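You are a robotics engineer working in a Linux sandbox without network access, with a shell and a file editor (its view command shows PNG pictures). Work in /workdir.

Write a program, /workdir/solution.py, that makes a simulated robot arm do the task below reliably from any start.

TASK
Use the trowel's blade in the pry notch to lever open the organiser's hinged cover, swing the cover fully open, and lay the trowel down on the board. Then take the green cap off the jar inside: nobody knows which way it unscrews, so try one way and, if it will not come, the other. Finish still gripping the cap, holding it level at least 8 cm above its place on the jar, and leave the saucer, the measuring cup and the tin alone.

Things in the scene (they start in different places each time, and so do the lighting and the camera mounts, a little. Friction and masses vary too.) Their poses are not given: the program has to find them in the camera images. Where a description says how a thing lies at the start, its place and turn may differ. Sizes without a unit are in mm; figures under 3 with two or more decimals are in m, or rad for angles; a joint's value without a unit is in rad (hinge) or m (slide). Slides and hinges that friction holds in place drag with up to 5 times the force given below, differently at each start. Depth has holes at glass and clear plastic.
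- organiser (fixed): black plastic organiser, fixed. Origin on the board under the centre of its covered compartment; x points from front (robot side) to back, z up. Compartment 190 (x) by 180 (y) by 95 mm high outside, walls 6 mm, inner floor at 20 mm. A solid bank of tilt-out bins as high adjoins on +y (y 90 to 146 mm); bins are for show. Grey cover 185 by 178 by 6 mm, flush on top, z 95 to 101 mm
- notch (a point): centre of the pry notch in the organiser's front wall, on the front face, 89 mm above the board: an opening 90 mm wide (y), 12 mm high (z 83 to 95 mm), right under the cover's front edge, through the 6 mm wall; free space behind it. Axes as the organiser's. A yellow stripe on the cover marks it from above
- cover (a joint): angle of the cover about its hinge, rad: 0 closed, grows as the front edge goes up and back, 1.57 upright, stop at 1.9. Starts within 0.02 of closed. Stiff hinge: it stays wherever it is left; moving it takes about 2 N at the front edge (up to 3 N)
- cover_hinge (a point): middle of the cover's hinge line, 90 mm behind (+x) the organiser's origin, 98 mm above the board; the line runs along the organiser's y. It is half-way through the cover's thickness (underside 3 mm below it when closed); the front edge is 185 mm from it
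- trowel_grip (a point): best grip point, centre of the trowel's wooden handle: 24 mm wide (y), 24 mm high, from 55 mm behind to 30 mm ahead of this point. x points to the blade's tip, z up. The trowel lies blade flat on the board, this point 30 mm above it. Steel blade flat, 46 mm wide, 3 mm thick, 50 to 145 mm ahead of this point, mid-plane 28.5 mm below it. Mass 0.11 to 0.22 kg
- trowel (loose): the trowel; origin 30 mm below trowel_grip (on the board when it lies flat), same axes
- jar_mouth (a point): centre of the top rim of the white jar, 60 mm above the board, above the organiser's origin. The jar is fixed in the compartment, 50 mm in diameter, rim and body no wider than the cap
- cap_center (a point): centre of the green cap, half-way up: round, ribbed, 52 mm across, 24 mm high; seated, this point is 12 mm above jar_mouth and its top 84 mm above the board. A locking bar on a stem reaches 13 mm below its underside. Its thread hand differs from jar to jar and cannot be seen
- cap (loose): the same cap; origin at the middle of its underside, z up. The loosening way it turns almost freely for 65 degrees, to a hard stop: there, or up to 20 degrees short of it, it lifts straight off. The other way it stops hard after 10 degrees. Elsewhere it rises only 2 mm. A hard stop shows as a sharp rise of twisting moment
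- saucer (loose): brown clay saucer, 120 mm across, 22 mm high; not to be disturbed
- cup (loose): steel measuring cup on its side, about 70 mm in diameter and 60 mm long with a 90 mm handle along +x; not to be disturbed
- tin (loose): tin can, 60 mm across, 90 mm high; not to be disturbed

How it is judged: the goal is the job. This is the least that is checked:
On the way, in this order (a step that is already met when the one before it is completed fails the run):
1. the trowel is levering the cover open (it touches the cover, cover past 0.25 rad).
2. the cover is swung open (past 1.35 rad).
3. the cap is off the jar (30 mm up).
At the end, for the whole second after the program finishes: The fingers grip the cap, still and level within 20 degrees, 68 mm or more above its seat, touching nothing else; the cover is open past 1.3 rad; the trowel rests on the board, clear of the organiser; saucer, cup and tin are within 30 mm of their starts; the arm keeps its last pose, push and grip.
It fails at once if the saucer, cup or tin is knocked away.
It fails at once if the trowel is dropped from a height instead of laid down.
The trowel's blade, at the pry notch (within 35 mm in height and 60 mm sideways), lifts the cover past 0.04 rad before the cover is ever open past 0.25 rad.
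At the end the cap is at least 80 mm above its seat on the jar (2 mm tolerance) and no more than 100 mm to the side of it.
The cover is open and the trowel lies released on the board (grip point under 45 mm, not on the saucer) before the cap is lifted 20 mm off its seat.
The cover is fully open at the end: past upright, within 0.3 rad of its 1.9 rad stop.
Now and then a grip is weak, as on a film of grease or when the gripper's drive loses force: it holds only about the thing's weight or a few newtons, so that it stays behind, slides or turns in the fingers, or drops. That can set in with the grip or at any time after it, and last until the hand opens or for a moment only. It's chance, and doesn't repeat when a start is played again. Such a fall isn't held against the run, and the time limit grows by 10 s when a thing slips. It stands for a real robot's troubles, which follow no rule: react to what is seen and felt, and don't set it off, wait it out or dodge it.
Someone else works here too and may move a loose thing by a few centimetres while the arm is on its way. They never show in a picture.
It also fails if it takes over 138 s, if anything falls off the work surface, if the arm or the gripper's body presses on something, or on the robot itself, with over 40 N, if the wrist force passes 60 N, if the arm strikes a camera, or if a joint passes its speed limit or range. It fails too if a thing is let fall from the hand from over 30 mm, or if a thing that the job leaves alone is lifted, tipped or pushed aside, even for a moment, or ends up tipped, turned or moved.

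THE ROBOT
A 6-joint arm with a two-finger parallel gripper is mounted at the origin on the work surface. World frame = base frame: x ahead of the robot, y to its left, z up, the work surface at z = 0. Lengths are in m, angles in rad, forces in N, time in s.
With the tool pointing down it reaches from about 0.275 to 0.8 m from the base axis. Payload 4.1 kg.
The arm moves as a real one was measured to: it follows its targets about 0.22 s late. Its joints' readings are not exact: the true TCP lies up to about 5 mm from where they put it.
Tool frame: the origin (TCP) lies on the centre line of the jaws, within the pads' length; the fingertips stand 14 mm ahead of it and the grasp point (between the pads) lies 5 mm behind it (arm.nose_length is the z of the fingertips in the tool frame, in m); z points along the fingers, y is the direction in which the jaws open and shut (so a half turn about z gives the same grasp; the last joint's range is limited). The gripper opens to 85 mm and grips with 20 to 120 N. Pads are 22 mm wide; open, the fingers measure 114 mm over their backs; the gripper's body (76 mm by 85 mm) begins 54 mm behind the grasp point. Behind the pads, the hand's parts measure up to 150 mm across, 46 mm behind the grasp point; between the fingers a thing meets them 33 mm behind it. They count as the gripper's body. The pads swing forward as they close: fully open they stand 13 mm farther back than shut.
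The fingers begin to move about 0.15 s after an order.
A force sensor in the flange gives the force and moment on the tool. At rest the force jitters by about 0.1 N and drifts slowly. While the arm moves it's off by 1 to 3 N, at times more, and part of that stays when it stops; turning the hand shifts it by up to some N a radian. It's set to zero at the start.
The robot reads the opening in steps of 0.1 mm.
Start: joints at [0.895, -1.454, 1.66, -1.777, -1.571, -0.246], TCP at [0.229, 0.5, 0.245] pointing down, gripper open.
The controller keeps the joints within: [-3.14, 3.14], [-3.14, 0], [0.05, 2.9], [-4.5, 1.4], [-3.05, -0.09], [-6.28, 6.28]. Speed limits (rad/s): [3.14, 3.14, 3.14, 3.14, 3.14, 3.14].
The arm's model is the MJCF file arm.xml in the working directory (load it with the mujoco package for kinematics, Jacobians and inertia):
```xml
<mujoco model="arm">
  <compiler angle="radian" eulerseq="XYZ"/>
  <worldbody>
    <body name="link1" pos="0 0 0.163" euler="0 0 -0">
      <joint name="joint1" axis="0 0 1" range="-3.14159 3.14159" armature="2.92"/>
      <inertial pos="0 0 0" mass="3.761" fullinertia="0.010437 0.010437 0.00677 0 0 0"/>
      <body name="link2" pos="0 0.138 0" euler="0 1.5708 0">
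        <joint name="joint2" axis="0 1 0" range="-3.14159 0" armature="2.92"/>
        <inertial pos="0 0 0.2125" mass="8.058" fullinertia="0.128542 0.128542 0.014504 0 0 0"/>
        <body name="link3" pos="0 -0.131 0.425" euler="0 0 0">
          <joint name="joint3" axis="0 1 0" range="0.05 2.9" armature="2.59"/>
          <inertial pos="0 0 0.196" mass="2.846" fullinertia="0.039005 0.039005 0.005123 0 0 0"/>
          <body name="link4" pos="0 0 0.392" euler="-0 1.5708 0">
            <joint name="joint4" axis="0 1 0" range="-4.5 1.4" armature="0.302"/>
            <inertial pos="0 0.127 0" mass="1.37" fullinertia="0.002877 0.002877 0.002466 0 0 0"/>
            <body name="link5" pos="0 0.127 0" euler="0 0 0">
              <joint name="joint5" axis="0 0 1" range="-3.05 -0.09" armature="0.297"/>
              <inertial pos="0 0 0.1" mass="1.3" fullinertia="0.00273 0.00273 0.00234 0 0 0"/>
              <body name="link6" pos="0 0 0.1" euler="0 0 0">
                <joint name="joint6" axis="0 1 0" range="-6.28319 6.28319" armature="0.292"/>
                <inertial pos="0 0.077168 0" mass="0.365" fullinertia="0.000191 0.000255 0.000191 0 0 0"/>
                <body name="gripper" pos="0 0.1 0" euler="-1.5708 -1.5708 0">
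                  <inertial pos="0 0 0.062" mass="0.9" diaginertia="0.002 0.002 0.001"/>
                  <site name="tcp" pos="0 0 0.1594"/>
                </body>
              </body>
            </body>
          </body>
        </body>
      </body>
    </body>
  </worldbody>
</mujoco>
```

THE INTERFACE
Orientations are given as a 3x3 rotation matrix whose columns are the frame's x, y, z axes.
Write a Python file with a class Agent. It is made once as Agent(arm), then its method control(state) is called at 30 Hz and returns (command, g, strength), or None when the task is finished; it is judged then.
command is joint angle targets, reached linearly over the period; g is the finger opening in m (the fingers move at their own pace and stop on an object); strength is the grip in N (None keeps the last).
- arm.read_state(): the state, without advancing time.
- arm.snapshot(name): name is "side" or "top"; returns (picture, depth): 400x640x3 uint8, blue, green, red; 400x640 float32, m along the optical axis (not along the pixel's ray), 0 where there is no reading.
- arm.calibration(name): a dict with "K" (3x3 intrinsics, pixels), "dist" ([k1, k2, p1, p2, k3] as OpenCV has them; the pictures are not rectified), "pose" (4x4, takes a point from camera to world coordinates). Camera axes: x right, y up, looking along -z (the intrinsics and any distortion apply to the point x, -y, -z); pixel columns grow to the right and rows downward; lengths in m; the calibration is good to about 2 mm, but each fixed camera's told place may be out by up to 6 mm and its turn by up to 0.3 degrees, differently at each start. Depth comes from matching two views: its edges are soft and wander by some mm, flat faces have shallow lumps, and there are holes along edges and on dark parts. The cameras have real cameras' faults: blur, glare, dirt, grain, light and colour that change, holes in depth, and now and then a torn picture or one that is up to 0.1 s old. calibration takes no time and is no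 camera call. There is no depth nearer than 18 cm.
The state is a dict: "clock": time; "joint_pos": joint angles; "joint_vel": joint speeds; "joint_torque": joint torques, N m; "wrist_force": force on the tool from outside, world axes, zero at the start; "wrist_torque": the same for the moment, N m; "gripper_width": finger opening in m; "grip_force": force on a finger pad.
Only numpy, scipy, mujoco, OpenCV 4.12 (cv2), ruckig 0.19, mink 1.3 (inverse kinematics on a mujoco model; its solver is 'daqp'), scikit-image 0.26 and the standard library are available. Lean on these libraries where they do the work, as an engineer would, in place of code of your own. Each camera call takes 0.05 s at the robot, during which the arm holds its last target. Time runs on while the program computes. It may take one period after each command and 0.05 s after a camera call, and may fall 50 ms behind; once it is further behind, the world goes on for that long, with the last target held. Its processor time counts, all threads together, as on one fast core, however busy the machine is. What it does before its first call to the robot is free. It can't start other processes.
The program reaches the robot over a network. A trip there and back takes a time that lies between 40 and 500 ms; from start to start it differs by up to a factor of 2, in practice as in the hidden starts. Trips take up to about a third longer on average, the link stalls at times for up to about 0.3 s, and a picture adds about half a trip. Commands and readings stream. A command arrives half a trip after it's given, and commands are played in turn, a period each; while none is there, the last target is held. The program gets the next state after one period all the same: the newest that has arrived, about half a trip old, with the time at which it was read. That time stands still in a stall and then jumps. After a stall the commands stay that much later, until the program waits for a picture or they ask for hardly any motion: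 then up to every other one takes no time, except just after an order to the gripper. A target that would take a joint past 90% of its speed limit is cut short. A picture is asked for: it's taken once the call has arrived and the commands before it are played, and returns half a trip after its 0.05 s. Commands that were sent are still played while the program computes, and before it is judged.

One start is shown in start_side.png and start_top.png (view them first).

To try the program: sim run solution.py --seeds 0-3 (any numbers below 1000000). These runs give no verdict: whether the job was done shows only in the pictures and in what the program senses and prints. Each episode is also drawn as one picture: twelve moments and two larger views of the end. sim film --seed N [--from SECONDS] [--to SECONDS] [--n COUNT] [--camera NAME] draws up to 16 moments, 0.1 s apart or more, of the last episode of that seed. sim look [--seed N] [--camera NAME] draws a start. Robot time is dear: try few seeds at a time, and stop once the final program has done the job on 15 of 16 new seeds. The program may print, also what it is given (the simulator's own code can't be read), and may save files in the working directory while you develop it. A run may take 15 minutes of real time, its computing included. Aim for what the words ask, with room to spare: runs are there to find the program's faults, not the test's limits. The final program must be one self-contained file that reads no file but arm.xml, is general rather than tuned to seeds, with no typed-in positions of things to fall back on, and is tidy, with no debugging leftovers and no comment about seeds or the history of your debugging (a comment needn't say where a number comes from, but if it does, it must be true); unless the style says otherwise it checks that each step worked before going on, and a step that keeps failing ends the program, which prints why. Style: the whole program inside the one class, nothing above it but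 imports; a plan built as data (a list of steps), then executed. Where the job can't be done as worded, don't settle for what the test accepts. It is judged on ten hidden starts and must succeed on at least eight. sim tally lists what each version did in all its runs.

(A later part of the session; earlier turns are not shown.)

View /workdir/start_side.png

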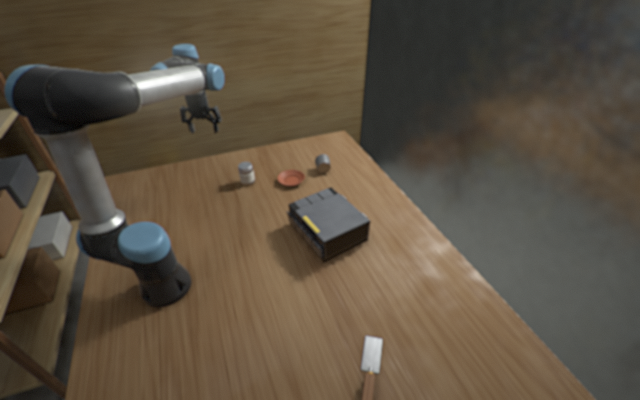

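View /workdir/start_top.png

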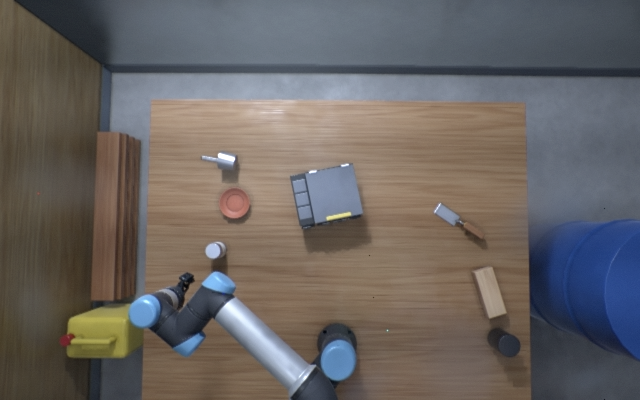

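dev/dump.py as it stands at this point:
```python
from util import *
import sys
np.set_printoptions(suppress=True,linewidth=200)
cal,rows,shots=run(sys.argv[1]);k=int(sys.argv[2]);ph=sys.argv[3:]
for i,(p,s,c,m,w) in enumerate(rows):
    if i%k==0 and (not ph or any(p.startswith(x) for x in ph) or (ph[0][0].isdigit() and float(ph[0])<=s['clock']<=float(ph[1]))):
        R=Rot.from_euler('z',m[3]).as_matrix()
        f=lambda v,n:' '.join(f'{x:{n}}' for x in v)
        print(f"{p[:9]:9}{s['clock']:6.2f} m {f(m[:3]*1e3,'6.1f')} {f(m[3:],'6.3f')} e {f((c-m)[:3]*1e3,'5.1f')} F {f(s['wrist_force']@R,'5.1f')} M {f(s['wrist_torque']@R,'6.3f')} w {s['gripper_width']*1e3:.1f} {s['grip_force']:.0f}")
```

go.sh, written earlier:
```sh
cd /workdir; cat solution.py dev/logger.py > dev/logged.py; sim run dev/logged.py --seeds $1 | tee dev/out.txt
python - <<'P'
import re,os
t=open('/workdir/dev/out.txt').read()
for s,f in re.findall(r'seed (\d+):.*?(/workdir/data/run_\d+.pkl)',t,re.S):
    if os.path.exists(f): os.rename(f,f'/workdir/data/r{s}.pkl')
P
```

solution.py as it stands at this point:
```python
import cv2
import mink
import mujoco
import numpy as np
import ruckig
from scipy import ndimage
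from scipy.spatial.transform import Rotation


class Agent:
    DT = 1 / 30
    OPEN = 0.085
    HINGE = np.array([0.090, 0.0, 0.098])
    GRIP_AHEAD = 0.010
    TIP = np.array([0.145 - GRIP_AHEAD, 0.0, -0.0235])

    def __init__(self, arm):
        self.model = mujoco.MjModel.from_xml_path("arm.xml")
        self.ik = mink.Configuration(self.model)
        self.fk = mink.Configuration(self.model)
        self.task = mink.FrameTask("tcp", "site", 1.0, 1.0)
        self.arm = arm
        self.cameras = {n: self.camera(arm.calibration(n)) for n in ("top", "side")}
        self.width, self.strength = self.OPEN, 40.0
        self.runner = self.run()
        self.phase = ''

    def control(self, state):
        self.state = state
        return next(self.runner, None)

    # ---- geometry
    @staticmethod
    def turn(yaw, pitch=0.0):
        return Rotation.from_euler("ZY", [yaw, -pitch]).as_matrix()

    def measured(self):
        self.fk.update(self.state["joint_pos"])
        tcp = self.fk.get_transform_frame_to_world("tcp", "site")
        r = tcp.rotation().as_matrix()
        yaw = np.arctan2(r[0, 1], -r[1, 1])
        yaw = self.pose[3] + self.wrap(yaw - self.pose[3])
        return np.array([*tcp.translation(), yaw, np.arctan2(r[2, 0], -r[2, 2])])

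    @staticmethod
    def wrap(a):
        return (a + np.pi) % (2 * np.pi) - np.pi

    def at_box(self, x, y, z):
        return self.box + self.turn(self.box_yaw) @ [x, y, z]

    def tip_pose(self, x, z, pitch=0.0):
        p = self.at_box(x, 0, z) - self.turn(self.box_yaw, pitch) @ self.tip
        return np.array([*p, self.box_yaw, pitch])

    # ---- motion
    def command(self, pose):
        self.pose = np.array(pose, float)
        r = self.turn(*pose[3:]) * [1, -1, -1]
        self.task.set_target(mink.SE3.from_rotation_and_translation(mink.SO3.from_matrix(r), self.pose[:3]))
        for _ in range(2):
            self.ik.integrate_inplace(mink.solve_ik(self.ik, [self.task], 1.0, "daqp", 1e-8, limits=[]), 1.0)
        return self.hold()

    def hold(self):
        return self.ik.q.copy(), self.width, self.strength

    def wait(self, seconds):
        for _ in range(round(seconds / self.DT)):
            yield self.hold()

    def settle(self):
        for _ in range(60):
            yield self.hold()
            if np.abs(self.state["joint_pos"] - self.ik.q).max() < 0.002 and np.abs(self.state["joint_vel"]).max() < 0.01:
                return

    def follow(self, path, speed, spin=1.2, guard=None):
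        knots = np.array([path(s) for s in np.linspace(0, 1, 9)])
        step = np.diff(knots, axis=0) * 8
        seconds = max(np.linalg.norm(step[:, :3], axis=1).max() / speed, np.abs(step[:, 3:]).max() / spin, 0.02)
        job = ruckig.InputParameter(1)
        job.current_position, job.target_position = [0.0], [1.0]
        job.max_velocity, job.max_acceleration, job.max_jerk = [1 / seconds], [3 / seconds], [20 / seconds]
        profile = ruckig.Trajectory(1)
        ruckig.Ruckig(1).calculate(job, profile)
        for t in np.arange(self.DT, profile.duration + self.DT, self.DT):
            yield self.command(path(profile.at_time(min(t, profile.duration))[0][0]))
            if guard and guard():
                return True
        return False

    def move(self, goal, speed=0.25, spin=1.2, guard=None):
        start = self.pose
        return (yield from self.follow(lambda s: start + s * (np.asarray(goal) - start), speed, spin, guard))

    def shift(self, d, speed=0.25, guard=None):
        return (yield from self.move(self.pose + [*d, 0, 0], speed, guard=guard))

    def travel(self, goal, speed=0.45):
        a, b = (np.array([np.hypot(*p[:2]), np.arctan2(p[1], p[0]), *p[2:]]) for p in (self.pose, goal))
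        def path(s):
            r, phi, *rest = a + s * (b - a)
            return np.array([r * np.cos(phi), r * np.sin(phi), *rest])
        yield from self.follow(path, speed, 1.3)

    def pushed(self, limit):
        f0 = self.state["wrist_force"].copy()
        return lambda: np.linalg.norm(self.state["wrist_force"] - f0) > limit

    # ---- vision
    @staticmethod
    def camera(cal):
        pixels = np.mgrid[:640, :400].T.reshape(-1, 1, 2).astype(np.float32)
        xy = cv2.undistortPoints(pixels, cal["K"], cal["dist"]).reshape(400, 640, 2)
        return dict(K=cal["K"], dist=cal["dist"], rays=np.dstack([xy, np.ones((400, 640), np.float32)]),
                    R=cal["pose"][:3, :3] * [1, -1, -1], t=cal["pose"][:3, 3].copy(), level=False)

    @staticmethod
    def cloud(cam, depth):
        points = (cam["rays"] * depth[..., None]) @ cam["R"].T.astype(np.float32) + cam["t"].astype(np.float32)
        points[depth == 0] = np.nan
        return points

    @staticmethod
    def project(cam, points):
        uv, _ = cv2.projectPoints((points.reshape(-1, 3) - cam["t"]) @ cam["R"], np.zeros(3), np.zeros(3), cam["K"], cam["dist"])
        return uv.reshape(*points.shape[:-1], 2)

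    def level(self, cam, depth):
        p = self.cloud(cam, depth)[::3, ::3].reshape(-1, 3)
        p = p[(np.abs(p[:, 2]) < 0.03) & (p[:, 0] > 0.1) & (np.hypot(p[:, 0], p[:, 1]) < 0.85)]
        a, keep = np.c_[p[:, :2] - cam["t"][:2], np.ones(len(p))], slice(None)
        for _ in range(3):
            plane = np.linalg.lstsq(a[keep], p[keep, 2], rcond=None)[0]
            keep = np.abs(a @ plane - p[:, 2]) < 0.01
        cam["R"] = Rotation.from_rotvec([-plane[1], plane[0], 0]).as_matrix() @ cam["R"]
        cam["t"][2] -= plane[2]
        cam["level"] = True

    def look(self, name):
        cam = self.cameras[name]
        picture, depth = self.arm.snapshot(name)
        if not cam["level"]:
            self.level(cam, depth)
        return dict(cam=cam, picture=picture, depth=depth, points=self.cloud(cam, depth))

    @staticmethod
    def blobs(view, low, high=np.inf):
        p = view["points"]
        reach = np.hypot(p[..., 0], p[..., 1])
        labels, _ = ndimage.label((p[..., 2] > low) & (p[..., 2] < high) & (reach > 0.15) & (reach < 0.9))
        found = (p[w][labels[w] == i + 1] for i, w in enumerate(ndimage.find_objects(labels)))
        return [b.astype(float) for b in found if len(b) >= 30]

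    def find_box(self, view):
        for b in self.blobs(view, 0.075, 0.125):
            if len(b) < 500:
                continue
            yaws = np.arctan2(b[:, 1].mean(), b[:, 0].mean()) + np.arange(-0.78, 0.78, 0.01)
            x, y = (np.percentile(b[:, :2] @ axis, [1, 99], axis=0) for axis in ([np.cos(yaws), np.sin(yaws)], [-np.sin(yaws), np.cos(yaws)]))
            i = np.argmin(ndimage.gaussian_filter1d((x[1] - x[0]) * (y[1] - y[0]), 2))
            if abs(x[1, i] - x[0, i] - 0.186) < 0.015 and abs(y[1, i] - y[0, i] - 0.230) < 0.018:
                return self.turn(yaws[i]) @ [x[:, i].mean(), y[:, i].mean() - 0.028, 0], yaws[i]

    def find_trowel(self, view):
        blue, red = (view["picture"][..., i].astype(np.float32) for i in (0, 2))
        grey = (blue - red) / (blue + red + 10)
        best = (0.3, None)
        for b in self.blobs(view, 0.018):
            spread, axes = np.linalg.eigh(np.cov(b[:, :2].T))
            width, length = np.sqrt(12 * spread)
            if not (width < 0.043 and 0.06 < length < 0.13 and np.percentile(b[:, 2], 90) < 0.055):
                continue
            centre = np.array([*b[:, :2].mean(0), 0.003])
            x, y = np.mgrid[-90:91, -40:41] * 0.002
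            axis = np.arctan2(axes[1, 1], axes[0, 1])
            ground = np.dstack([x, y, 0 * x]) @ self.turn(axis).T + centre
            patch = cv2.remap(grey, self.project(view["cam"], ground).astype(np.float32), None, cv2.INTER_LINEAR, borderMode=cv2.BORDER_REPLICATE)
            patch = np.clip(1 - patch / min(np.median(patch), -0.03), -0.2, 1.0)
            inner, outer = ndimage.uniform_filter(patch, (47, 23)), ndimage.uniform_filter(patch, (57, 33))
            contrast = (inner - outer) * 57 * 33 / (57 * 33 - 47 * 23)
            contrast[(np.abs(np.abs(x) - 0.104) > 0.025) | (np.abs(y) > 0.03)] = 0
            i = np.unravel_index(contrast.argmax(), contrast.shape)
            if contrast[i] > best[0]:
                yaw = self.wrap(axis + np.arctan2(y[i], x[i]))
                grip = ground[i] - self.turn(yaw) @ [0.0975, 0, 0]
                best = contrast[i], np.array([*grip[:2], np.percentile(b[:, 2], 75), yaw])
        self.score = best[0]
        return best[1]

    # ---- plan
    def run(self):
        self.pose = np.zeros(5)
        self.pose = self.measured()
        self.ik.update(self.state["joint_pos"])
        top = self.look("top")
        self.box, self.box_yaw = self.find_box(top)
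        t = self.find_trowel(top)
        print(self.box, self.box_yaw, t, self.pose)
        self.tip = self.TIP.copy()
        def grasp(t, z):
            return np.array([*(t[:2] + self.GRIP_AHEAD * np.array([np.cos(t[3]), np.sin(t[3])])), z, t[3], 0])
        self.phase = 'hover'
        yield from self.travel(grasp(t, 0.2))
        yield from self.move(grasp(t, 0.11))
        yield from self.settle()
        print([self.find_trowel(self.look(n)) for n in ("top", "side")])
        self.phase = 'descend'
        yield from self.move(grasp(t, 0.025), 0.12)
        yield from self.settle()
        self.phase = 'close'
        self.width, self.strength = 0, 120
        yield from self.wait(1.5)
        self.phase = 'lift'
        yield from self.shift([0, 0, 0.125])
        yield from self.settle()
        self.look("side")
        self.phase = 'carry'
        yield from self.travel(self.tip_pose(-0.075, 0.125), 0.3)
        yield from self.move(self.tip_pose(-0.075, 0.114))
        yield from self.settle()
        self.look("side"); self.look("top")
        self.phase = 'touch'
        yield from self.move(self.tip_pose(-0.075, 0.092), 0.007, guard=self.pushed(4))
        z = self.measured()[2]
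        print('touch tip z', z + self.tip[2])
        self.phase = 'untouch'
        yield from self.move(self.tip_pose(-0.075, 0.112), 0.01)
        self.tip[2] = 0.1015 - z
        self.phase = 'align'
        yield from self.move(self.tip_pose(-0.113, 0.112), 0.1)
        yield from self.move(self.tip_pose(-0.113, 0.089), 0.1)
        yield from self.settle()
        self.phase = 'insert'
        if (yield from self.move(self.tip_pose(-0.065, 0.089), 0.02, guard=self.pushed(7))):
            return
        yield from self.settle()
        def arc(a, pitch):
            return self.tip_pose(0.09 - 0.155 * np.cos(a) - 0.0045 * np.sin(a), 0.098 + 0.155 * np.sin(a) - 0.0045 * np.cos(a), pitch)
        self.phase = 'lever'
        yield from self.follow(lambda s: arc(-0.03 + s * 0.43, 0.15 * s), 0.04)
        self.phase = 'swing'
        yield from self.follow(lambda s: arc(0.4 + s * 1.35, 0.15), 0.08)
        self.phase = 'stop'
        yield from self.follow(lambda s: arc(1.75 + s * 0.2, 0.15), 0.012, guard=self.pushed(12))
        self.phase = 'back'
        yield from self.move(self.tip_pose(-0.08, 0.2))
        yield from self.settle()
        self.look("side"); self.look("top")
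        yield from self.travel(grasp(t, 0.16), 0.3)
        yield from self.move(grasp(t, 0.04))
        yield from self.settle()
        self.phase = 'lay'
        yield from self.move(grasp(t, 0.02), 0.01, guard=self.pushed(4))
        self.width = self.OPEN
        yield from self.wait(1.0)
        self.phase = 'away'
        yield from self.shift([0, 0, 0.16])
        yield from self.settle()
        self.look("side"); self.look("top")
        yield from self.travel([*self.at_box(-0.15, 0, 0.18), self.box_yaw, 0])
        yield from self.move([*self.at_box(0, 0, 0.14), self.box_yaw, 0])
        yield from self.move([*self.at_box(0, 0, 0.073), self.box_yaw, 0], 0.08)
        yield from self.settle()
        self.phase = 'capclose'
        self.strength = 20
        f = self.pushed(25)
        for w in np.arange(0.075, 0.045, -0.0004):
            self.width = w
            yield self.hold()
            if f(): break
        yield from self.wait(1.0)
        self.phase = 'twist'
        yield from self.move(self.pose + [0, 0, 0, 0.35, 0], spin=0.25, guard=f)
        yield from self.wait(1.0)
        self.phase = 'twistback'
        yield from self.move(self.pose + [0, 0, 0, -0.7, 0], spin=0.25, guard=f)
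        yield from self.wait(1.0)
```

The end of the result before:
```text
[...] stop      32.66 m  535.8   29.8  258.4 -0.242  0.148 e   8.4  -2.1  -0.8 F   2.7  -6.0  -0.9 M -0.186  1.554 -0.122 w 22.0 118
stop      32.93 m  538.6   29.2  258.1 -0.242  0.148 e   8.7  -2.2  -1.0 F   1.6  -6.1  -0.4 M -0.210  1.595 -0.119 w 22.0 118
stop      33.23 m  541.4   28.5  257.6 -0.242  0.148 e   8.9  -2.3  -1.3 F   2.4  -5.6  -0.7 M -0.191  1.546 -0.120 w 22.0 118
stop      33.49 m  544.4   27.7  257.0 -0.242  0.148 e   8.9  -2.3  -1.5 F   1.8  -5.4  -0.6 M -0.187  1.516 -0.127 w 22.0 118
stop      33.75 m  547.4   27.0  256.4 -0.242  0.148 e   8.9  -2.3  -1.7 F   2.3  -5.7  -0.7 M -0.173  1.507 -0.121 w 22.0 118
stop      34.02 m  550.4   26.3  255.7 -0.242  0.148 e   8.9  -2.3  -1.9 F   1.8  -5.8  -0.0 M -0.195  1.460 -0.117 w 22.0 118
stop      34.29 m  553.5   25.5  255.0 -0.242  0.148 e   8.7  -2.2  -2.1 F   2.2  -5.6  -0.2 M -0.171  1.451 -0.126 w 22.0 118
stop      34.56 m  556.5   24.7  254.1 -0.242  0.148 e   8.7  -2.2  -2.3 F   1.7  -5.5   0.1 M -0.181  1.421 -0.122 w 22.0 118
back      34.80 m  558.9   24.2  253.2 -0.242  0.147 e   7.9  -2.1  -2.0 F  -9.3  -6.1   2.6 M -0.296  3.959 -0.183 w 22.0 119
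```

```bash
cd /workdir; python - <<'E'
s=open('solution.py').read()
s=s.replace('''    def shift(self''','''    def creep(self, goal, lead, guard, speed=0.02):
        start = self.pose
        line = np.asarray(goal) - start
        length = np.linalg.norm(line[:3])
        done = 0.0
        for _ in range(600):
            reached = (self.measured() - start)[:3] @ line[:3] / length
            if reached > length - 0.0008: return False
            done = max(done, min(done + speed * self.DT, reached + lead, length))
            yield self.command(start + line * done / length)
            if guard():
                return True

    def shift(self''')
s=s.replace("s * 1.35, 0.15), 0.08)","s * 1.38, 0.15), 0.08)\n        yield from self.settle()")
s=s.replace("yield from self.follow(lambda s: arc(1.75 + s * 0.2, 0.15), 0.012, guard=self.pushed(12))","yield from self.creep(arc(2.0, 0.15), 0.003, self.pushed(8))")
s=s.replace("""        self.phase = 'lay'
""","""        self.phase = 'sliptest'
        yield from self.move(grasp(t, 0.075) + [0,0,0,0,-0.3])
        yield from self.settle()
        yield from self.move(grasp(t, 0.040) + [0,0,0,0,-0.3], 0.008, guard=self.pushed(28))
        yield from self.move(grasp(t, 0.075) + [0,0,0,0,-0.3], 0.012)
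        yield from self.move(grasp(t, 0.04))
        yield from self.settle()
        self.phase = 'lay'
""")
open('solution.py','w').write(s)
E
bash dev/go.sh 1-2; for i in 1 2; do python dev/dump.py $i 9 lever swing stop slip lay; done
```

```text
seed 1: ran (78.63 s, 0.06 s of it while the program computed)
  peaks (forces smoothed over 0.04 s; joint_speed as a share of its limit): {'wrist_N': 36.28, 'joint_speed': 0.63}
  printed:
    /workdir/data/run_43751417.pkl
    [0.5625269  0.12858389 0.        ] 0.22314848681544003 [ 0.41195285 -0.4054092   0.03999615  1.86655156] [2.29162637e-01 4.99968825e-01 2.45306535e-01 1.14099967e+00
     7.18103132e-06]
    [None, array([ 0.41276605, -0.4070482 ,  0.04256409,  1.82669864])]
    touch tip z 0.10288455233272861
seed 2: ran (70.94 s, 0.05 s of it while the program computed)
  peaks (forces smoothed over 0.04 s; joint_speed as a share of its limit): {'wrist_N': 34.28, 'joint_speed': 0.57}; upsets: ['trowel was moved 19 mm at 3.3 s']
  printed:
    /workdir/data/run_43533311.pkl
    [ 0.59724557 -0.04545545  0.        ] -0.21134273110828303 [ 0.47068898 -0.32034395  0.04049271  0.69480534] [ 2.29158139e-01  4.99963216e-01  2.45299531e-01  1.14099967e+00
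     -1.60958488e-05]
    [None, array([ 0.48535133, -0.33267929,  0.0419288 ,  0.67915479])]
    touch tip z 0.11247527322047032
seed 1 drawn, picture: /workdir/pics/film_15_1.png
seed 2 drawn, picture: /workdir/pics/film_15_2.png
2 run
lever     25.53 m  367.0   84.2  113.8  0.223 -0.000 e   0.7   0.1  -0.0 F  -4.4   0.3  -2.0 M  0.004  0.114 -0.017 w 22.2 117
lever     25.83 m  367.3   84.3  113.8  0.223 -0.000 e  -0.2  -0.1   4.0 F  -4.5   0.2  -1.7 M  0.003  0.122 -0.023 w 22.2 117
lever     26.13 m  367.4   84.3  114.1  0.223  0.001 e  -0.5  -0.1  14.9 F  -5.0   0.3  -2.4 M  0.004  0.128 -0.017 w 22.2 117
lever     26.43 m  366.5   84.3  119.6  0.223  0.019 e   2.1   0.3  21.0 F  -3.6  -0.1  -8.0 M  0.031  0.679 -0.032 w 22.0 117
lever     26.73 m  366.4   84.3  130.2  0.223  0.053 e   5.8   1.1  21.5 F  -6.5  -0.1  -8.1 M -0.022  1.554 -0.043 w 22.0 117
lever     27.03 m  368.5   84.7  141.8  0.223  0.091 e   6.9   1.4  16.6 F  -6.9   0.9  -7.2 M  0.003  1.809 -0.021 w 22.0 117
swing     27.33 m  372.1   85.6  152.1  0.223  0.127 e   3.7   0.7   7.1 F  -7.6   0.2  -7.5 M -0.005  2.024 -0.009 w 22.0 117
swing     27.61 m  374.3   86.0  157.0  0.223  0.144 e   7.4   1.5  15.7 F  -7.9   0.3  -7.2 M -0.013  2.095 -0.020 w 22.0 117
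swing     27.93 m  375.9   86.4  160.7  0.223  0.146 e  18.0   3.9  32.4 F  -8.6   0.5  -7.5 M  0.012  2.173  0.014 w 22.0 117
swing     28.23 m  383.8   88.2  176.8  0.223  0.147 e  25.2   5.6  34.6 F  -8.5  -0.0  -7.2 M  0.000  2.224 -0.006 w 22.0 117
swing     28.52 m  395.7   90.8  195.3  0.223  0.147 e  31.0   6.9  31.9 F  -8.9   0.2  -6.1 M  0.002  2.288  0.017 w 22.0 117
swing     28.83 m  411.9   94.5  213.9  0.223  0.147 e  34.6   7.8  26.0 F -10.0   0.8  -6.0 M -0.007  2.275  0.007 w 22.0 117
swing     29.13 m  429.9   98.5  228.9  0.223  0.147 e  38.2   8.6  20.4 F -10.4   0.3  -4.7 M -0.020  2.222  0.031 w 22.0 117
swing     29.43 m  450.1  103.1  241.1  0.223  0.147 e  40.7   9.2  14.1 F -10.4   0.6  -4.1 M -0.015  2.139  0.034 w 22.0 117
swing     29.73 m  471.9  108.0  249.9  0.223  0.148 e  42.2   9.6   7.5 F -10.7   0.7  -3.3 M  0.003  2.020  0.053 w 22.0 118
swing     30.03 m  494.8  113.2  255.3  0.223  0.148 e  41.6   9.4   0.9 F -10.5   0.4  -2.4 M  0.018  1.857  0.095 w 22.0 118
swing     30.32 m  517.5  118.4  256.9  0.223  0.148 e  26.1   5.9  -1.9 F -10.4   0.4  -1.3 M  0.031  1.698  0.065 w 22.0 118
swing     30.62 m  537.0  122.8  255.6  0.223  0.149 e   6.6   1.5  -0.6 F -10.0   0.0  -0.6 M  0.044  1.456  0.044 w 22.0 118
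swing     30.93 m  542.7  124.1  254.8  0.223  0.149 e   0.9   0.2   0.2 F  -9.8   0.0  -0.6 M  0.021  1.423  0.041 w 22.0 118
stop      31.23 m  543.2  124.2  254.8  0.223  0.149 e   2.9   0.6  -0.6 F  -9.9   0.1  -0.5 M  0.019  1.442  0.037 w 22.0 118
stop      31.53 m  544.7  124.6  254.3  0.223  0.149 e   2.9   0.6  -0.6 F -10.2   0.3  -0.5 M  0.017  1.421  0.037 w 22.0 118
stop      31.83 m  545.9  124.8  254.0  0.223  0.149 e   2.9   0.6  -0.6 F -10.4   0.8  -0.0 M  0.043  1.405  0.031 w 22.0 118
stop      32.13 m  547.6  125.2  253.5  0.223  0.149 e   2.9   0.6  -0.6 F -10.2   0.3  -0.3 M  0.042  1.369  0.041 w 22.0 118
stop      32.43 m  548.9  125.5  253.1  0.223  0.149 e   2.9   0.6  -0.6 F -10.3   0.8  -0.0 M  0.035  1.360  0.053 w 22.0 118
stop      32.73 m  550.3  125.8  252.7  0.223  0.149 e   2.9   0.6  -0.6 F -10.3   0.4   0.3 M  0.038  1.356  0.041 w 22.0 118
stop      33.03 m  551.8  126.2  252.2  0.223  0.149 e   2.9   0.6  -0.6 F -10.2   0.1   0.0 M  0.043  1.328  0.043 w 22.0 118
stop      33.33 m  553.2  126.5  251.8  0.223  0.149 e   2.9   0.6  -0.6 F -10.1   0.3   0.2 M  0.026  1.323  0.019 w 22.0 118
stop      33.63 m  554.7  126.8  251.4  0.223  0.149 e   2.9   0.6  -0.6 F -10.2  -0.0   0.2 M  0.032  1.297  0.035 w 22.0 118
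stop      33.92 m  556.0  127.1  251.0  0.223  0.149 e   2.9   0.6  -0.7 F -10.1   0.6  -0.0 M  0.030  1.291  0.045 w 22.0 118
stop      34.23 m  557.4  127.5  250.5  0.223  0.149 e   2.9   0.6  -0.7 F -10.0   0.3   0.2 M  0.036  1.275  0.044 w 22.0 118
stop      34.53 m  558.9  127.8  250.1  0.223  0.149 e   2.9   0.6  -0.7 F  -9.9   0.3   0.4 M  0.053  1.236  0.038 w 22.0 118
stop      34.83 m  560.3  128.1  249.7  0.223  0.149 e   2.9   0.6  -0.7 F  -9.8   0.1   0.1 M  0.044  1.248  0.032 w 22.0 118
stop      35.12 m  561.7  128.4  249.3  0.223  0.149 e   2.9   0.6  -0.7 F  -9.6   0.7   0.5 M  0.046  1.231  0.043 w 22.0 118
stop      35.43 m  563.1  128.8  248.8  0.223  0.149 e   2.9   0.6  -0.7 F -10.1   0.4   0.6 M  0.050  1.215  0.041 w 22.0 118
stop      35.73 m  564.5  129.1  248.4  0.223  0.149 e   2.9   0.6  -0.7 F -10.1   0.5   0.4 M  0.062  1.210  0.052 w 22.0 118
stop      36.03 m  566.0  129.4  248.0  0.223  0.149 e   2.9   0.6  -0.7 F  -9.9   0.4   0.7 M  0.043  1.210  0.057 w 22.0 118
stop      36.33 m  567.4  129.7  247.5  0.223  0.149 e   2.9   0.6  -0.7 F -10.1   0.3   0.2 M  0.055  1.222  0.051 w 22.0 118
stop      36.63 m  568.6  130.0  247.0  0.223  0.149 e   2.9   0.6  -0.5 F -16.2   0.4   1.5 M  0.041  2.599  0.051 w 22.0 118
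sliptest  43.87 m  409.0 -395.8   40.3  1.867  0.000 e   0.1  -0.1  -0.3 F   2.2  -3.1  -1.1 M -0.022  0.068 -0.051 w 22.0 118
sliptest  44.15 m  409.0 -395.8   39.9  1.867  0.000 e   0.1  -0.1  13.9 F   2.5  -3.1  -1.0 M -0.024  0.060 -0.041 w 22.0 118
sliptest  44.45 m  409.0 -395.9   41.1  1.866 -0.011 e   0.1   0.0  33.2 F   2.1  -3.1  -1.5 M -0.027  0.077 -0.046 w 22.0 118
sliptest  44.76 m  409.2 -396.2   58.0  1.867 -0.161 e  -0.2   0.4  17.0 F   3.0  -2.7  -2.0 M -0.031 -0.253 -0.028 w 22.0 118
sliptest  45.07 m  409.1 -395.8   72.7  1.867 -0.283 e  -0.0  -0.1   2.3 F   4.0  -2.7  -1.6 M -0.031 -0.550 -0.022 w 22.0 118
sliptest  45.37 m  409.0 -395.7   74.7  1.867 -0.298 e   0.0  -0.1   0.3 F   3.8  -3.4  -1.2 M -0.042 -0.562 -0.033 w 22.0 118
sliptest  45.67 m  409.0 -395.7   74.8  1.867 -0.299 e   0.1  -0.1  -0.3 F   3.7  -3.1  -1.6 M -0.038 -0.574 -0.027 w 22.0 118
sliptest  45.97 m  409.0 -395.8   74.8  1.867 -0.300 e   0.1  -0.1  -2.4 F   3.7  -3.4  -1.4 M -0.027 -0.589 -0.018 w 22.0 118
sliptest  46.27 m  409.0 -395.7   73.9  1.867 -0.300 e   0.1  -0.1  -3.9 F   3.6  -2.8  -1.3 M -0.030 -0.585 -0.020 w 22.0 118
sliptest  46.56 m  409.0 -395.7   71.8  1.867 -0.300 e   0.1  -0.1  -4.2 F   3.4  -2.7  -1.1 M -0.033 -0.580 -0.031 w 22.0 118
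sliptest  46.87 m  409.0 -395.8   69.4  1.867 -0.300 e   0.1  -0.1  -4.2 F   3.7  -3.4  -0.8 M -0.041 -0.592 -0.026 w 22.0 118
sliptest  47.17 m  409.0 -395.7   67.0  1.867 -0.300 e   0.1  -0.1  -4.2 F   4.0  -3.0  -0.8 M -0.014 -0.599 -0.020 w 22.0 118
sliptest  47.46 m  409.0 -395.7   64.6  1.867 -0.300 e   0.1  -0.1  -4.2 F   3.5  -2.7  -0.0 M -0.038 -0.584 -0.006 w 22.0 118
sliptest  47.76 m  409.1 -396.0   62.6  1.867 -0.301 e  -0.1   0.2  -4.6 F   2.7  -2.9   5.0 M  0.037 -0.491 -0.020 w 22.0 118
sliptest  48.07 m  409.3 -396.4   60.8  1.866 -0.302 e  -0.3   0.6  -5.2 F   1.2  -2.9  12.6 M  0.083 -0.386 -0.026 w 22.0 119
sliptest  48.36 m  409.3 -396.3   58.3  1.866 -0.302 e  -0.2   0.4  -5.1 F   1.9  -2.9   9.8 M -0.043 -0.459 -0.032 w 22.0 119
sliptest  48.66 m  409.5 -396.7   56.5  1.866 -0.303 e  -0.5   0.9  -5.7 F   1.8  -2.7  11.5 M -0.094 -0.432 -0.026 w 22.0 119
sliptest  48.97 m  409.5 -396.6   53.9  1.866 -0.303 e  -0.4   0.8  -5.5 F   0.0  -2.5  16.3 M  0.039 -0.308 -0.018 w 22.0 120
sliptest  49.27 m  409.4 -396.4   51.2  1.866 -0.302 e  -0.3   0.6  -5.2 F   1.2  -2.8  13.0 M  0.004 -0.415 -0.019 w 22.0 120
sliptest  49.57 m  409.3 -396.2   48.6  1.866 -0.302 e  -0.2   0.4  -5.0 F   1.7  -3.2   9.9 M -0.068 -0.516 -0.029 w 22.0 119
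sliptest  49.86 m  409.5 -396.7   46.9  1.866 -0.303 e  -0.4   0.9  -5.7 F  -0.8  -2.6  15.1 M  0.060 -0.157  0.011 w 22.0 120
sliptest  50.17 m  409.4 -396.5   44.1  1.866 -0.303 e  -0.3   0.7  -4.1 F   0.8  -2.1  14.9 M  0.098 -0.497 -0.011 w 22.0 120
sliptest  50.47 m  409.3 -396.3   41.6  1.866 -0.302 e  -0.2   0.5  -1.3 F   1.6  -2.4  10.8 M  0.044 -0.575 -0.004 w 22.0 120
sliptest  50.76 m  409.3 -396.5   41.0  1.866 -0.302 e  -0.3   0.6   2.1 F   1.0  -2.1  13.5 M  0.098 -0.649  0.012 w 22.0 120
sliptest  51.06 m  409.3 -396.3   41.6  1.866 -0.302 e  -0.2   0.5   5.1 F   2.7  -2.6  10.2 M  0.060 -0.801  0.004 w 22.0 120
sliptest  51.37 m  409.0 -395.8   43.9  1.867 -0.300 e  -0.0  -0.1   6.4 F   3.8  -3.0  -0.3 M -0.087 -0.663 -0.021 w 22.0 119
sliptest  51.67 m  409.0 -395.8   47.2  1.867 -0.300 e   0.1  -0.1   6.7 F   3.9  -2.5  -1.5 M -0.027 -0.575 -0.011 w 22.0 119
sliptest  51.97 m  409.0 -395.7   50.7  1.867 -0.300 e   0.1  -0.1   6.8 F   3.9  -2.6  -1.4 M -0.023 -0.578 -0.014 w 22.0 119
sliptest  52.27 m  409.0 -395.8   54.3  1.867 -0.300 e   0.1  -0.1   6.8 F   3.4  -2.6  -1.6 M -0.029 -0.563 -0.020 w 22.0 119
sliptest  52.57 m  409.0 -395.8   57.9  1.867 -0.300 e   0.1  -0.1   6.8 F   3.5  -3.0  -1.1 M -0.049 -0.574 -0.011 w 22.0 119
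sliptest  52.86 m  409.0 -395.8   61.4  1.867 -0.300 e   0.1  -0.1   6.9 F   3.9  -2.8  -1.5 M -0.040 -0.576 -0.024 w 22.0 119
sliptest  53.16 m  409.0 -395.8   65.0  1.867 -0.300 e   0.1  -0.1   6.9 F   4.1  -2.9  -1.1 M -0.040 -0.576 -0.014 w 22.0 119
sliptest  53.47 m  409.0 -395.8   68.7  1.867 -0.300 e   0.1  -0.1   6.0 F   3.8  -2.7  -1.5 M -0.048 -0.569 -0.018 w 22.0 119
sliptest  53.77 m  409.0 -395.8   72.3  1.867 -0.300 e   0.1  -0.1   2.6 F   3.7  -2.5  -1.3 M -0.022 -0.545 -0.027 w 22.0 119
sliptest  54.06 m  409.0 -395.8   74.4  1.867 -0.300 e   0.1  -0.1 -16.3 F   3.6  -2.8  -1.5 M -0.044 -0.568 -0.015 w 22.0 119
sliptest  54.36 m  409.0 -395.7   72.5  1.867 -0.280 e   0.0  -0.2 -32.3 F   3.8  -3.4  -1.1 M -0.033 -0.565 -0.045 w 22.0 119
sliptest  54.65 m  409.3 -396.2   53.9  1.867 -0.125 e  -0.2   0.3 -13.9 F   2.1  -2.2  -1.1 M -0.023 -0.181 -0.045 w 22.0 119
sliptest  54.97 m  409.0 -396.0   41.2  1.867 -0.013 e   0.0   0.1  -1.2 F   2.6  -3.0  -2.0 M -0.023  0.061 -0.036 w 22.0 119
lay       55.27 m  409.0 -395.8   40.0  1.867 -0.001 e   0.0  -0.1   0.0 F   2.9  -2.9  -1.1 M -0.019  0.082 -0.037 w 22.0 119
lay       55.56 m  409.0 -395.8   39.9  1.867  0.000 e   0.0  -0.1  -0.9 F   3.0  -3.0  -1.2 M -0.020  0.075 -0.037 w 22.0 119
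lay       55.87 m  409.0 -395.8   39.7  1.867  0.000 e   0.0  -0.1  -3.7 F   2.9  -2.9  -1.4 M -0.012  0.069 -0.043 w 22.0 119
lay       56.17 m  409.0 -395.8   38.1  1.867  0.000 e   0.0  -0.1  -5.0 F   2.9  -3.0  -1.2 M -0.025  0.093 -0.028 w 22.0 119
lay       56.47 m  409.0 -395.8   35.3  1.867  0.000 e   0.0  -0.1  -5.2 F   2.3  -2.9  -1.2 M -0.028  0.086 -0.041 w 22.0 119
lay       56.77 m  409.0 -395.8   32.3  1.867  0.000 e   0.1  -0.1  -5.2 F   2.5  -2.9  -1.1 M -0.031  0.079 -0.034 w 22.0 119
lay       57.07 m  409.0 -395.8   29.4  1.867  0.000 e   0.1  -0.1  -5.3 F   2.5  -3.0  -1.2 M -0.018  0.076 -0.025 w 22.0 119
lay       57.37 m  409.0 -395.8   26.4  1.867  0.000 e   0.1  -0.1  -5.2 F   2.9  -3.6  -1.2 M -0.042  0.066 -0.037 w 22.0 119
lay       57.67 m  409.0 -395.8   23.4  1.867  0.000 e   0.1  -0.1  -3.4 F   2.5  -3.3  -1.0 M -0.032  0.083 -0.058 w 22.0 119
lay       57.97 m  409.0 -395.8   20.8  1.867  0.000 e   0.1  -0.1  -0.8 F   2.9  -2.9  -0.7 M -0.041  0.067 -0.016 w 22.0 119
lay       58.26 m  409.0 -395.8   20.0  1.867  0.000 e   0.0  -0.1  -0.0 F   2.9  -2.6   0.7 M -0.017 -0.033 -0.033 w 28.0 0
lay       58.57 m  409.0 -395.8   20.0  1.867  0.000 e  -0.0  -0.0   0.0 F   2.8  -2.9   0.7 M -0.018 -0.029 -0.044 w 73.0 0
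lever     21.92 m  401.3   -3.4  123.3 -0.211 -0.001 e   0.6  -0.1   0.1 F  -1.7  -2.0  -1.8 M  0.013  0.100 -0.044 w 21.8 119
lever     22.23 m  401.6   -3.5  123.3 -0.211 -0.001 e  -0.6   0.1   6.3 F  -1.7  -1.9  -1.9 M  0.016  0.102 -0.029 w 21.8 119
lever     22.52 m  401.5   -3.4  124.8 -0.211  0.005 e  -0.7   0.1  16.6 F  -1.9  -1.9  -2.4 M  0.017  0.115 -0.045 w 21.8 119
lever     22.82 m  400.3   -3.1  132.6 -0.211  0.030 e   2.3  -0.6  20.4 F  -1.4  -1.6  -7.6 M  0.019  0.780 -0.054 w 21.8 118
lever     23.12 m  400.3   -3.1  143.6 -0.211  0.065 e   6.0  -1.4  20.2 F  -4.6  -2.3  -8.9 M  0.001  2.056 -0.054 w 21.8 118
lever     23.42 m  402.7   -3.6  154.9 -0.211  0.103 e   5.7  -1.3  13.2 F  -5.4  -1.6  -8.4 M  0.045  2.366 -0.024 w 21.8 118
swing     23.73 m  406.1   -4.3  164.2 -0.211  0.136 e   3.4  -0.9   6.9 F  -6.1  -2.0  -8.1 M  0.063  2.563 -0.030 w 21.8 118
swing     24.02 m  407.3   -4.6  166.9 -0.211  0.145 e  10.9  -2.5  22.2 F  -5.8  -1.3  -8.2 M  0.060  2.591 -0.028 w 21.8 118
swing     24.32 m  410.8   -5.3  175.1 -0.211  0.145 e  20.6  -4.5  33.9 F  -6.6  -2.0  -8.5 M  0.069  2.699 -0.022 w 21.8 118
swing     24.62 m  421.4   -7.6  194.3 -0.211  0.146 e  26.1  -5.7  32.2 F  -7.1  -1.6  -7.2 M  0.113  2.768 -0.001 w 21.8 118
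swing     24.93 m  435.5  -10.6  213.3 -0.211  0.146 e  30.6  -6.7  28.0 F  -7.8  -0.6  -7.0 M  0.212  2.729  0.073 w 21.8 118
swing     25.22 m  451.8  -14.1  229.6 -0.211  0.146 e  34.8  -7.6  23.4 F  -7.2  -0.5  -7.0 M  0.303  2.665  0.104 w 21.8 118
swing     25.52 m  470.9  -18.2  243.5 -0.211  0.146 e  37.7  -8.2  17.7 F  -7.6  -1.3  -6.3 M  0.184  2.684  0.037 w 21.8 118
swing     25.82 m  491.9  -22.8  254.3 -0.211  0.146 e  39.8  -8.6  11.6 F  -8.0  -1.1  -5.8 M  0.124  2.644 -0.035 w 21.8 118
swing     26.12 m  514.9  -27.7  261.9 -0.211  0.147 e  40.2  -8.7   5.0 F  -8.7  -1.8  -4.3 M  0.111  2.556 -0.055 w 21.8 118
swing     26.43 m  538.1  -32.7  265.6 -0.211  0.147 e  36.1  -7.8  -0.6 F  -8.6  -1.5  -3.3 M  0.107  2.426 -0.074 w 21.8 119
swing     26.73 m  561.1  -37.6  265.6 -0.211  0.147 e  15.8  -3.4  -1.2 F  -9.0  -1.7  -2.7 M  0.066  2.208 -0.070 w 21.8 119
swing     27.02 m  574.0  -40.4  264.2 -0.211  0.148 e   2.8  -0.7   0.2 F  -8.5  -1.7  -2.4 M  0.046  2.090 -0.053 w 21.8 119
stop      27.32 m  576.2  -40.9  263.9 -0.211  0.148 e   3.0  -0.7  -0.2 F  -8.8  -1.8  -1.7 M  0.021  2.101 -0.075 w 21.8 119
stop      27.62 m  576.6  -41.0  263.9 -0.211  0.148 e   3.0  -0.7  -0.2 F  -8.7  -1.8  -1.7 M  0.017  2.123 -0.073 w 21.8 119
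stop      27.93 m  578.5  -41.4  263.3 -0.211  0.148 e   3.0  -0.7  -0.2 F  -8.5  -1.5  -1.7 M  0.030  2.052 -0.044 w 21.8 119
stop      28.22 m  579.8  -41.6  262.9 -0.211  0.148 e   3.0  -0.7  -0.3 F  -8.4  -1.8  -1.3 M  0.045  2.045 -0.046 w 21.8 119
stop      28.52 m  581.2  -41.9  262.5 -0.211  0.148 e   3.0  -0.7  -0.3 F  -8.0  -1.6  -1.4 M  0.062  2.012 -0.039 w 21.8 119
stop      28.82 m  582.5  -42.2  262.1 -0.211  0.148 e   3.0  -0.7  -0.3 F  -7.9  -1.3  -0.9 M  0.057  1.985 -0.027 w 21.8 119
stop      29.12 m  584.0  -42.5  261.7 -0.211  0.148 e   3.0  -0.7  -0.3 F  -8.1  -1.5  -1.2 M  0.081  1.965 -0.024 w 21.8 119
stop      29.43 m  585.6  -42.9  261.2 -0.211  0.148 e   3.0  -0.7  -0.3 F  -8.4  -1.4  -0.9 M  0.078  1.944 -0.013 w 21.8 119
stop      29.73 m  587.1  -43.2  260.8 -0.211  0.148 e   3.0  -0.7  -0.3 F  -8.7  -1.3  -0.7 M  0.086  1.958 -0.013 w 21.8 119
stop      30.02 m  588.5  -43.5  260.3 -0.211  0.148 e   3.0  -0.7  -0.3 F  -9.0  -1.8  -0.9 M  0.094  1.964 -0.007 w 21.8 119
stop      30.31 m  589.9  -43.8  259.9 -0.211  0.148 e   3.0  -0.7  -0.3 F  -8.4  -1.5  -1.0 M  0.110  1.960 -0.012 w 21.8 119
sliptest  37.15 m  478.3 -313.9   39.9  0.695 -0.000 e   0.1  -0.1  10.9 F  -0.7  -0.4  -1.6 M -0.004  0.105 -0.012 w 21.8 119
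sliptest  37.45 m  478.1 -313.9   41.4  0.695 -0.015 e   0.3  -0.0  32.1 F  -1.4  -0.0  -2.2 M -0.001  0.114 -0.011 w 21.8 119
sliptest  37.59 m  477.9 -314.0   47.5  0.694 -0.070 e   0.5   0.0  27.5 F  -1.5  -1.3  -2.2 M  0.013 -0.013 -0.018 w 21.8 119
sliptest  38.04 m  478.7 -313.8   72.3  0.695 -0.275 e  -0.3  -0.1   2.7 F   0.5  -0.3   3.2 M  0.031 -1.172 -0.018 w 21.8 119
sliptest  38.35 m  478.7 -313.9   75.0  0.695 -0.297 e  -0.3  -0.0  -0.0 F   0.5  -0.1   3.2 M  0.048 -1.181 -0.001 w 21.8 119
sliptest  38.65 m  478.7 -313.9   75.3  0.695 -0.299 e  -0.3   0.0  -0.6 F   0.6  -0.2   2.9 M -0.001 -1.209 -0.018 w 21.8 119
sliptest  38.95 m  478.7 -314.0   75.3  0.695 -0.299 e  -0.3   0.0  -2.6 F   0.4  -0.3   3.2 M  0.017 -1.166 -0.011 w 21.8 119
sliptest  39.25 m  478.6 -314.2   74.6  0.695 -0.300 e  -0.3   0.2  -4.4 F  -3.1   0.9   7.9 M  0.391 -0.329  0.046 w 21.8 120
sliptest  39.55 m  478.8 -314.5   73.0  0.695 -0.300 e  -0.4   0.6  -5.2 F  -4.1   0.6  14.0 M  0.442 -0.221  0.047 w 21.8 121
sliptest  39.85 m  478.7 -314.5   70.4  0.695 -0.300 e  -0.4   0.5  -4.9 F  -3.2   0.0  10.0 M  0.022 -0.281 -0.009 w 21.8 120
sliptest  40.14 m  478.9 -314.7   68.6  0.695 -0.300 e  -0.6   0.7  -5.5 F  -5.0   0.3  17.2 M  0.360 -0.210  0.034 w 21.8 121
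sliptest  40.44 m  478.8 -314.5   65.8  0.695 -0.300 e  -0.4   0.6  -5.2 F  -3.8   0.4  13.5 M  0.180 -0.302  0.020 w 21.8 121
sliptest  40.75 m  478.7 -314.4   63.2  0.695 -0.300 e  -0.3   0.5  -5.0 F  -3.2  -0.7   8.7 M -0.086 -0.379 -0.027 w 21.8 120
sliptest  41.05 m  478.9 -314.6   61.3  0.695 -0.299 e  -0.5   0.7  -5.5 F  -4.2   0.5  15.1 M  0.301 -0.326  0.045 w 21.8 121
sliptest  41.33 m  478.7 -314.4   58.7  0.695 -0.300 e  -0.4   0.5  -5.2 F  -3.3   0.0  10.7 M  0.116 -0.384 -0.011 w 21.8 120
sliptest  41.65 m  478.8 -314.5   56.3  0.695 -0.300 e  -0.4   0.5  -5.3 F  -2.1  -0.8   4.8 M -0.139 -0.523 -0.059 w 21.8 120
sliptest  41.95 m  478.8 -314.5   53.9  0.695 -0.300 e  -0.5   0.6  -5.3 F  -3.9   0.9  13.2 M  0.245 -0.420  0.034 w 21.8 121
sliptest  42.25 m  478.7 -314.4   51.2  0.695 -0.300 e  -0.3   0.4  -4.9 F  -3.1  -0.5   8.8 M  0.049 -0.453 -0.016 w 21.8 120
sliptest  42.55 m  478.9 -314.6   49.3  0.695 -0.299 e  -0.5   0.6  -5.4 F  -4.1   0.5  15.5 M  0.317 -0.490  0.042 w 21.8 121
sliptest  42.85 m  478.8 -314.4   46.5  0.695 -0.300 e  -0.4   0.5  -5.0 F  -3.7   0.2  10.4 M  0.164 -0.488  0.011 w 21.8 121
sliptest  43.15 m  478.8 -314.4   44.2  0.695 -0.300 e  -0.4   0.5  -4.2 F  -1.9  -0.7   4.8 M -0.169 -0.560 -0.067 w 21.8 120
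sliptest  43.44 m  478.8 -314.4   42.0  0.695 -0.300 e  -0.4   0.5  -1.8 F  -2.7   0.5  11.4 M  0.212 -0.558  0.034 w 21.8 121
sliptest  43.75 m  478.9 -314.5   41.2  0.695 -0.299 e  -0.5   0.6   1.5 F  -4.0   0.7  14.4 M  0.355 -0.450  0.053 w 21.8 122
sliptest  44.04 m  478.9 -314.4   41.8  0.695 -0.299 e  -0.5   0.5   4.5 F  -2.3   0.2  11.1 M  0.191 -0.948  0.025 w 21.8 121
sliptest  44.34 m  479.0 -314.1   43.1  0.695 -0.299 e  -0.6   0.2   6.8 F   0.9  -1.1   5.7 M -0.143 -1.455 -0.054 w 21.8 121
sliptest  44.65 m  478.4 -313.9   45.9  0.695 -0.300 e  -0.1  -0.0   7.6 F  -0.3  -0.1  -1.2 M -0.041 -0.632 -0.029 w 21.8 120
sliptest  44.95 m  478.3 -313.9   49.2  0.695 -0.300 e   0.1  -0.1   7.9 F  -1.0  -0.6  -2.1 M  0.005 -0.510 -0.018 w 21.8 119
sliptest  45.25 m  478.3 -313.9   52.8  0.695 -0.300 e   0.1  -0.1   7.9 F  -0.9   0.2  -2.3 M  0.013 -0.519 -0.006 w 21.8 119
sliptest  45.49 m  478.3 -313.9   55.7  0.695 -0.300 e   0.1  -0.1   8.6 F  -0.8  -0.3  -2.7 M  0.013 -0.501 -0.013 w 21.8 119
sliptest  45.84 m  478.3 -313.9   59.9  0.695 -0.300 e   0.1  -0.1   8.0 F  -0.4   0.2  -2.4 M  0.018 -0.511 -0.015 w 21.8 119
sliptest  46.15 m  478.3 -313.9   63.6  0.695 -0.300 e   0.1  -0.1   7.9 F  -0.7  -0.3  -2.0 M  0.015 -0.512 -0.006 w 21.8 119
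sliptest  46.45 m  478.3 -313.9   67.2  0.695 -0.300 e   0.1  -0.1   7.3 F  -0.6  -0.3  -2.1 M  0.014 -0.505  0.007 w 21.8 119
sliptest  46.75 m  478.3 -313.9   70.8  0.695 -0.300 e   0.1  -0.1   4.2 F  -0.9  -0.1  -2.3 M  0.006 -0.519 -0.012 w 21.8 119
sliptest  47.03 m  478.3 -313.9   73.7  0.695 -0.300 e   0.1  -0.1 -12.5 F  -0.8  -0.6  -2.4 M  0.019 -0.502 -0.005 w 21.8 119
sliptest  47.35 m  478.4 -313.8   73.0  0.695 -0.285 e   0.0  -0.2 -32.3 F  -0.7  -0.7  -2.2 M  0.022 -0.520 -0.014 w 21.8 119
sliptest  47.65 m  478.0 -313.7   54.3  0.694 -0.131 e   0.4  -0.2 -14.3 F  -0.7   0.2  -1.2 M -0.011 -0.159 -0.003 w 21.8 119
sliptest  47.94 m  478.0 -313.9   41.4  0.694 -0.017 e   0.4   0.0  -1.4 F  -1.2  -0.5  -1.9 M  0.012  0.099 -0.002 w 21.8 119
sliptest  48.24 m  478.2 -313.9   40.0  0.695 -0.001 e   0.1  -0.1   0.0 F  -0.9  -0.6  -1.7 M -0.010  0.105 -0.023 w 21.8 119
lay       48.55 m  478.3 -313.9   39.8  0.695 -0.000 e   0.1  -0.1  -0.6 F  -0.7  -0.6  -1.2 M  0.006  0.128  0.005 w 21.8 119
lay       48.83 m  478.3 -313.9   39.8  0.695 -0.000 e   0.1  -0.1  -3.4 F  -0.9  -0.6  -1.4 M  0.003  0.139 -0.007 w 21.8 119
lay       49.15 m  478.3 -313.9   38.2  0.695 -0.000 e   0.1  -0.1  -4.7 F  -0.5  -0.3  -1.7 M  0.010  0.118 -0.009 w 21.8 119
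lay       49.45 m  478.3 -313.9   35.3  0.695 -0.000 e   0.1  -0.1  -4.9 F  -0.8  -0.6  -2.2 M  0.006  0.125 -0.010 w 21.8 119
lay       49.74 m  478.3 -313.9   32.4  0.695 -0.000 e   0.1  -0.1  -5.0 F  -0.8   0.1  -1.5 M  0.013  0.121 -0.006 w 21.8 119
lay       50.05 m  478.3 -313.9   29.3  0.695 -0.000 e   0.1  -0.1  -4.9 F  -1.1  -0.4  -1.6 M -0.004  0.108 -0.020 w 21.8 119
lay       50.34 m  478.3 -313.9   26.4  0.695 -0.000 e   0.1  -0.1  -5.0 F  -0.8  -0.2  -0.9 M -0.013  0.128 -0.015 w 21.8 119
lay       50.65 m  478.3 -313.9   23.4  0.695 -0.000 e   0.1  -0.1  -3.3 F  -1.1  -0.8  -1.6 M -0.005  0.133 -0.026 w 21.8 119
lay       50.94 m  478.3 -313.9   20.8  0.695 -0.000 e   0.1  -0.1  -0.8 F  -0.7   0.1  -1.4 M -0.006  0.119 -0.014 w 21.8 119
lay       51.24 m  478.3 -313.9   20.0  0.695 -0.000 e   0.0  -0.0  -0.0 F  -0.8   0.1   0.2 M  0.001  0.001 -0.015 w 27.7 0
lay       51.53 m  478.4 -313.9   20.0  0.695 -0.000 e   0.0   0.0  -0.0 F  -0.7  -0.0   0.4 M  0.007  0.003 -0.001 w 70.5 0
```

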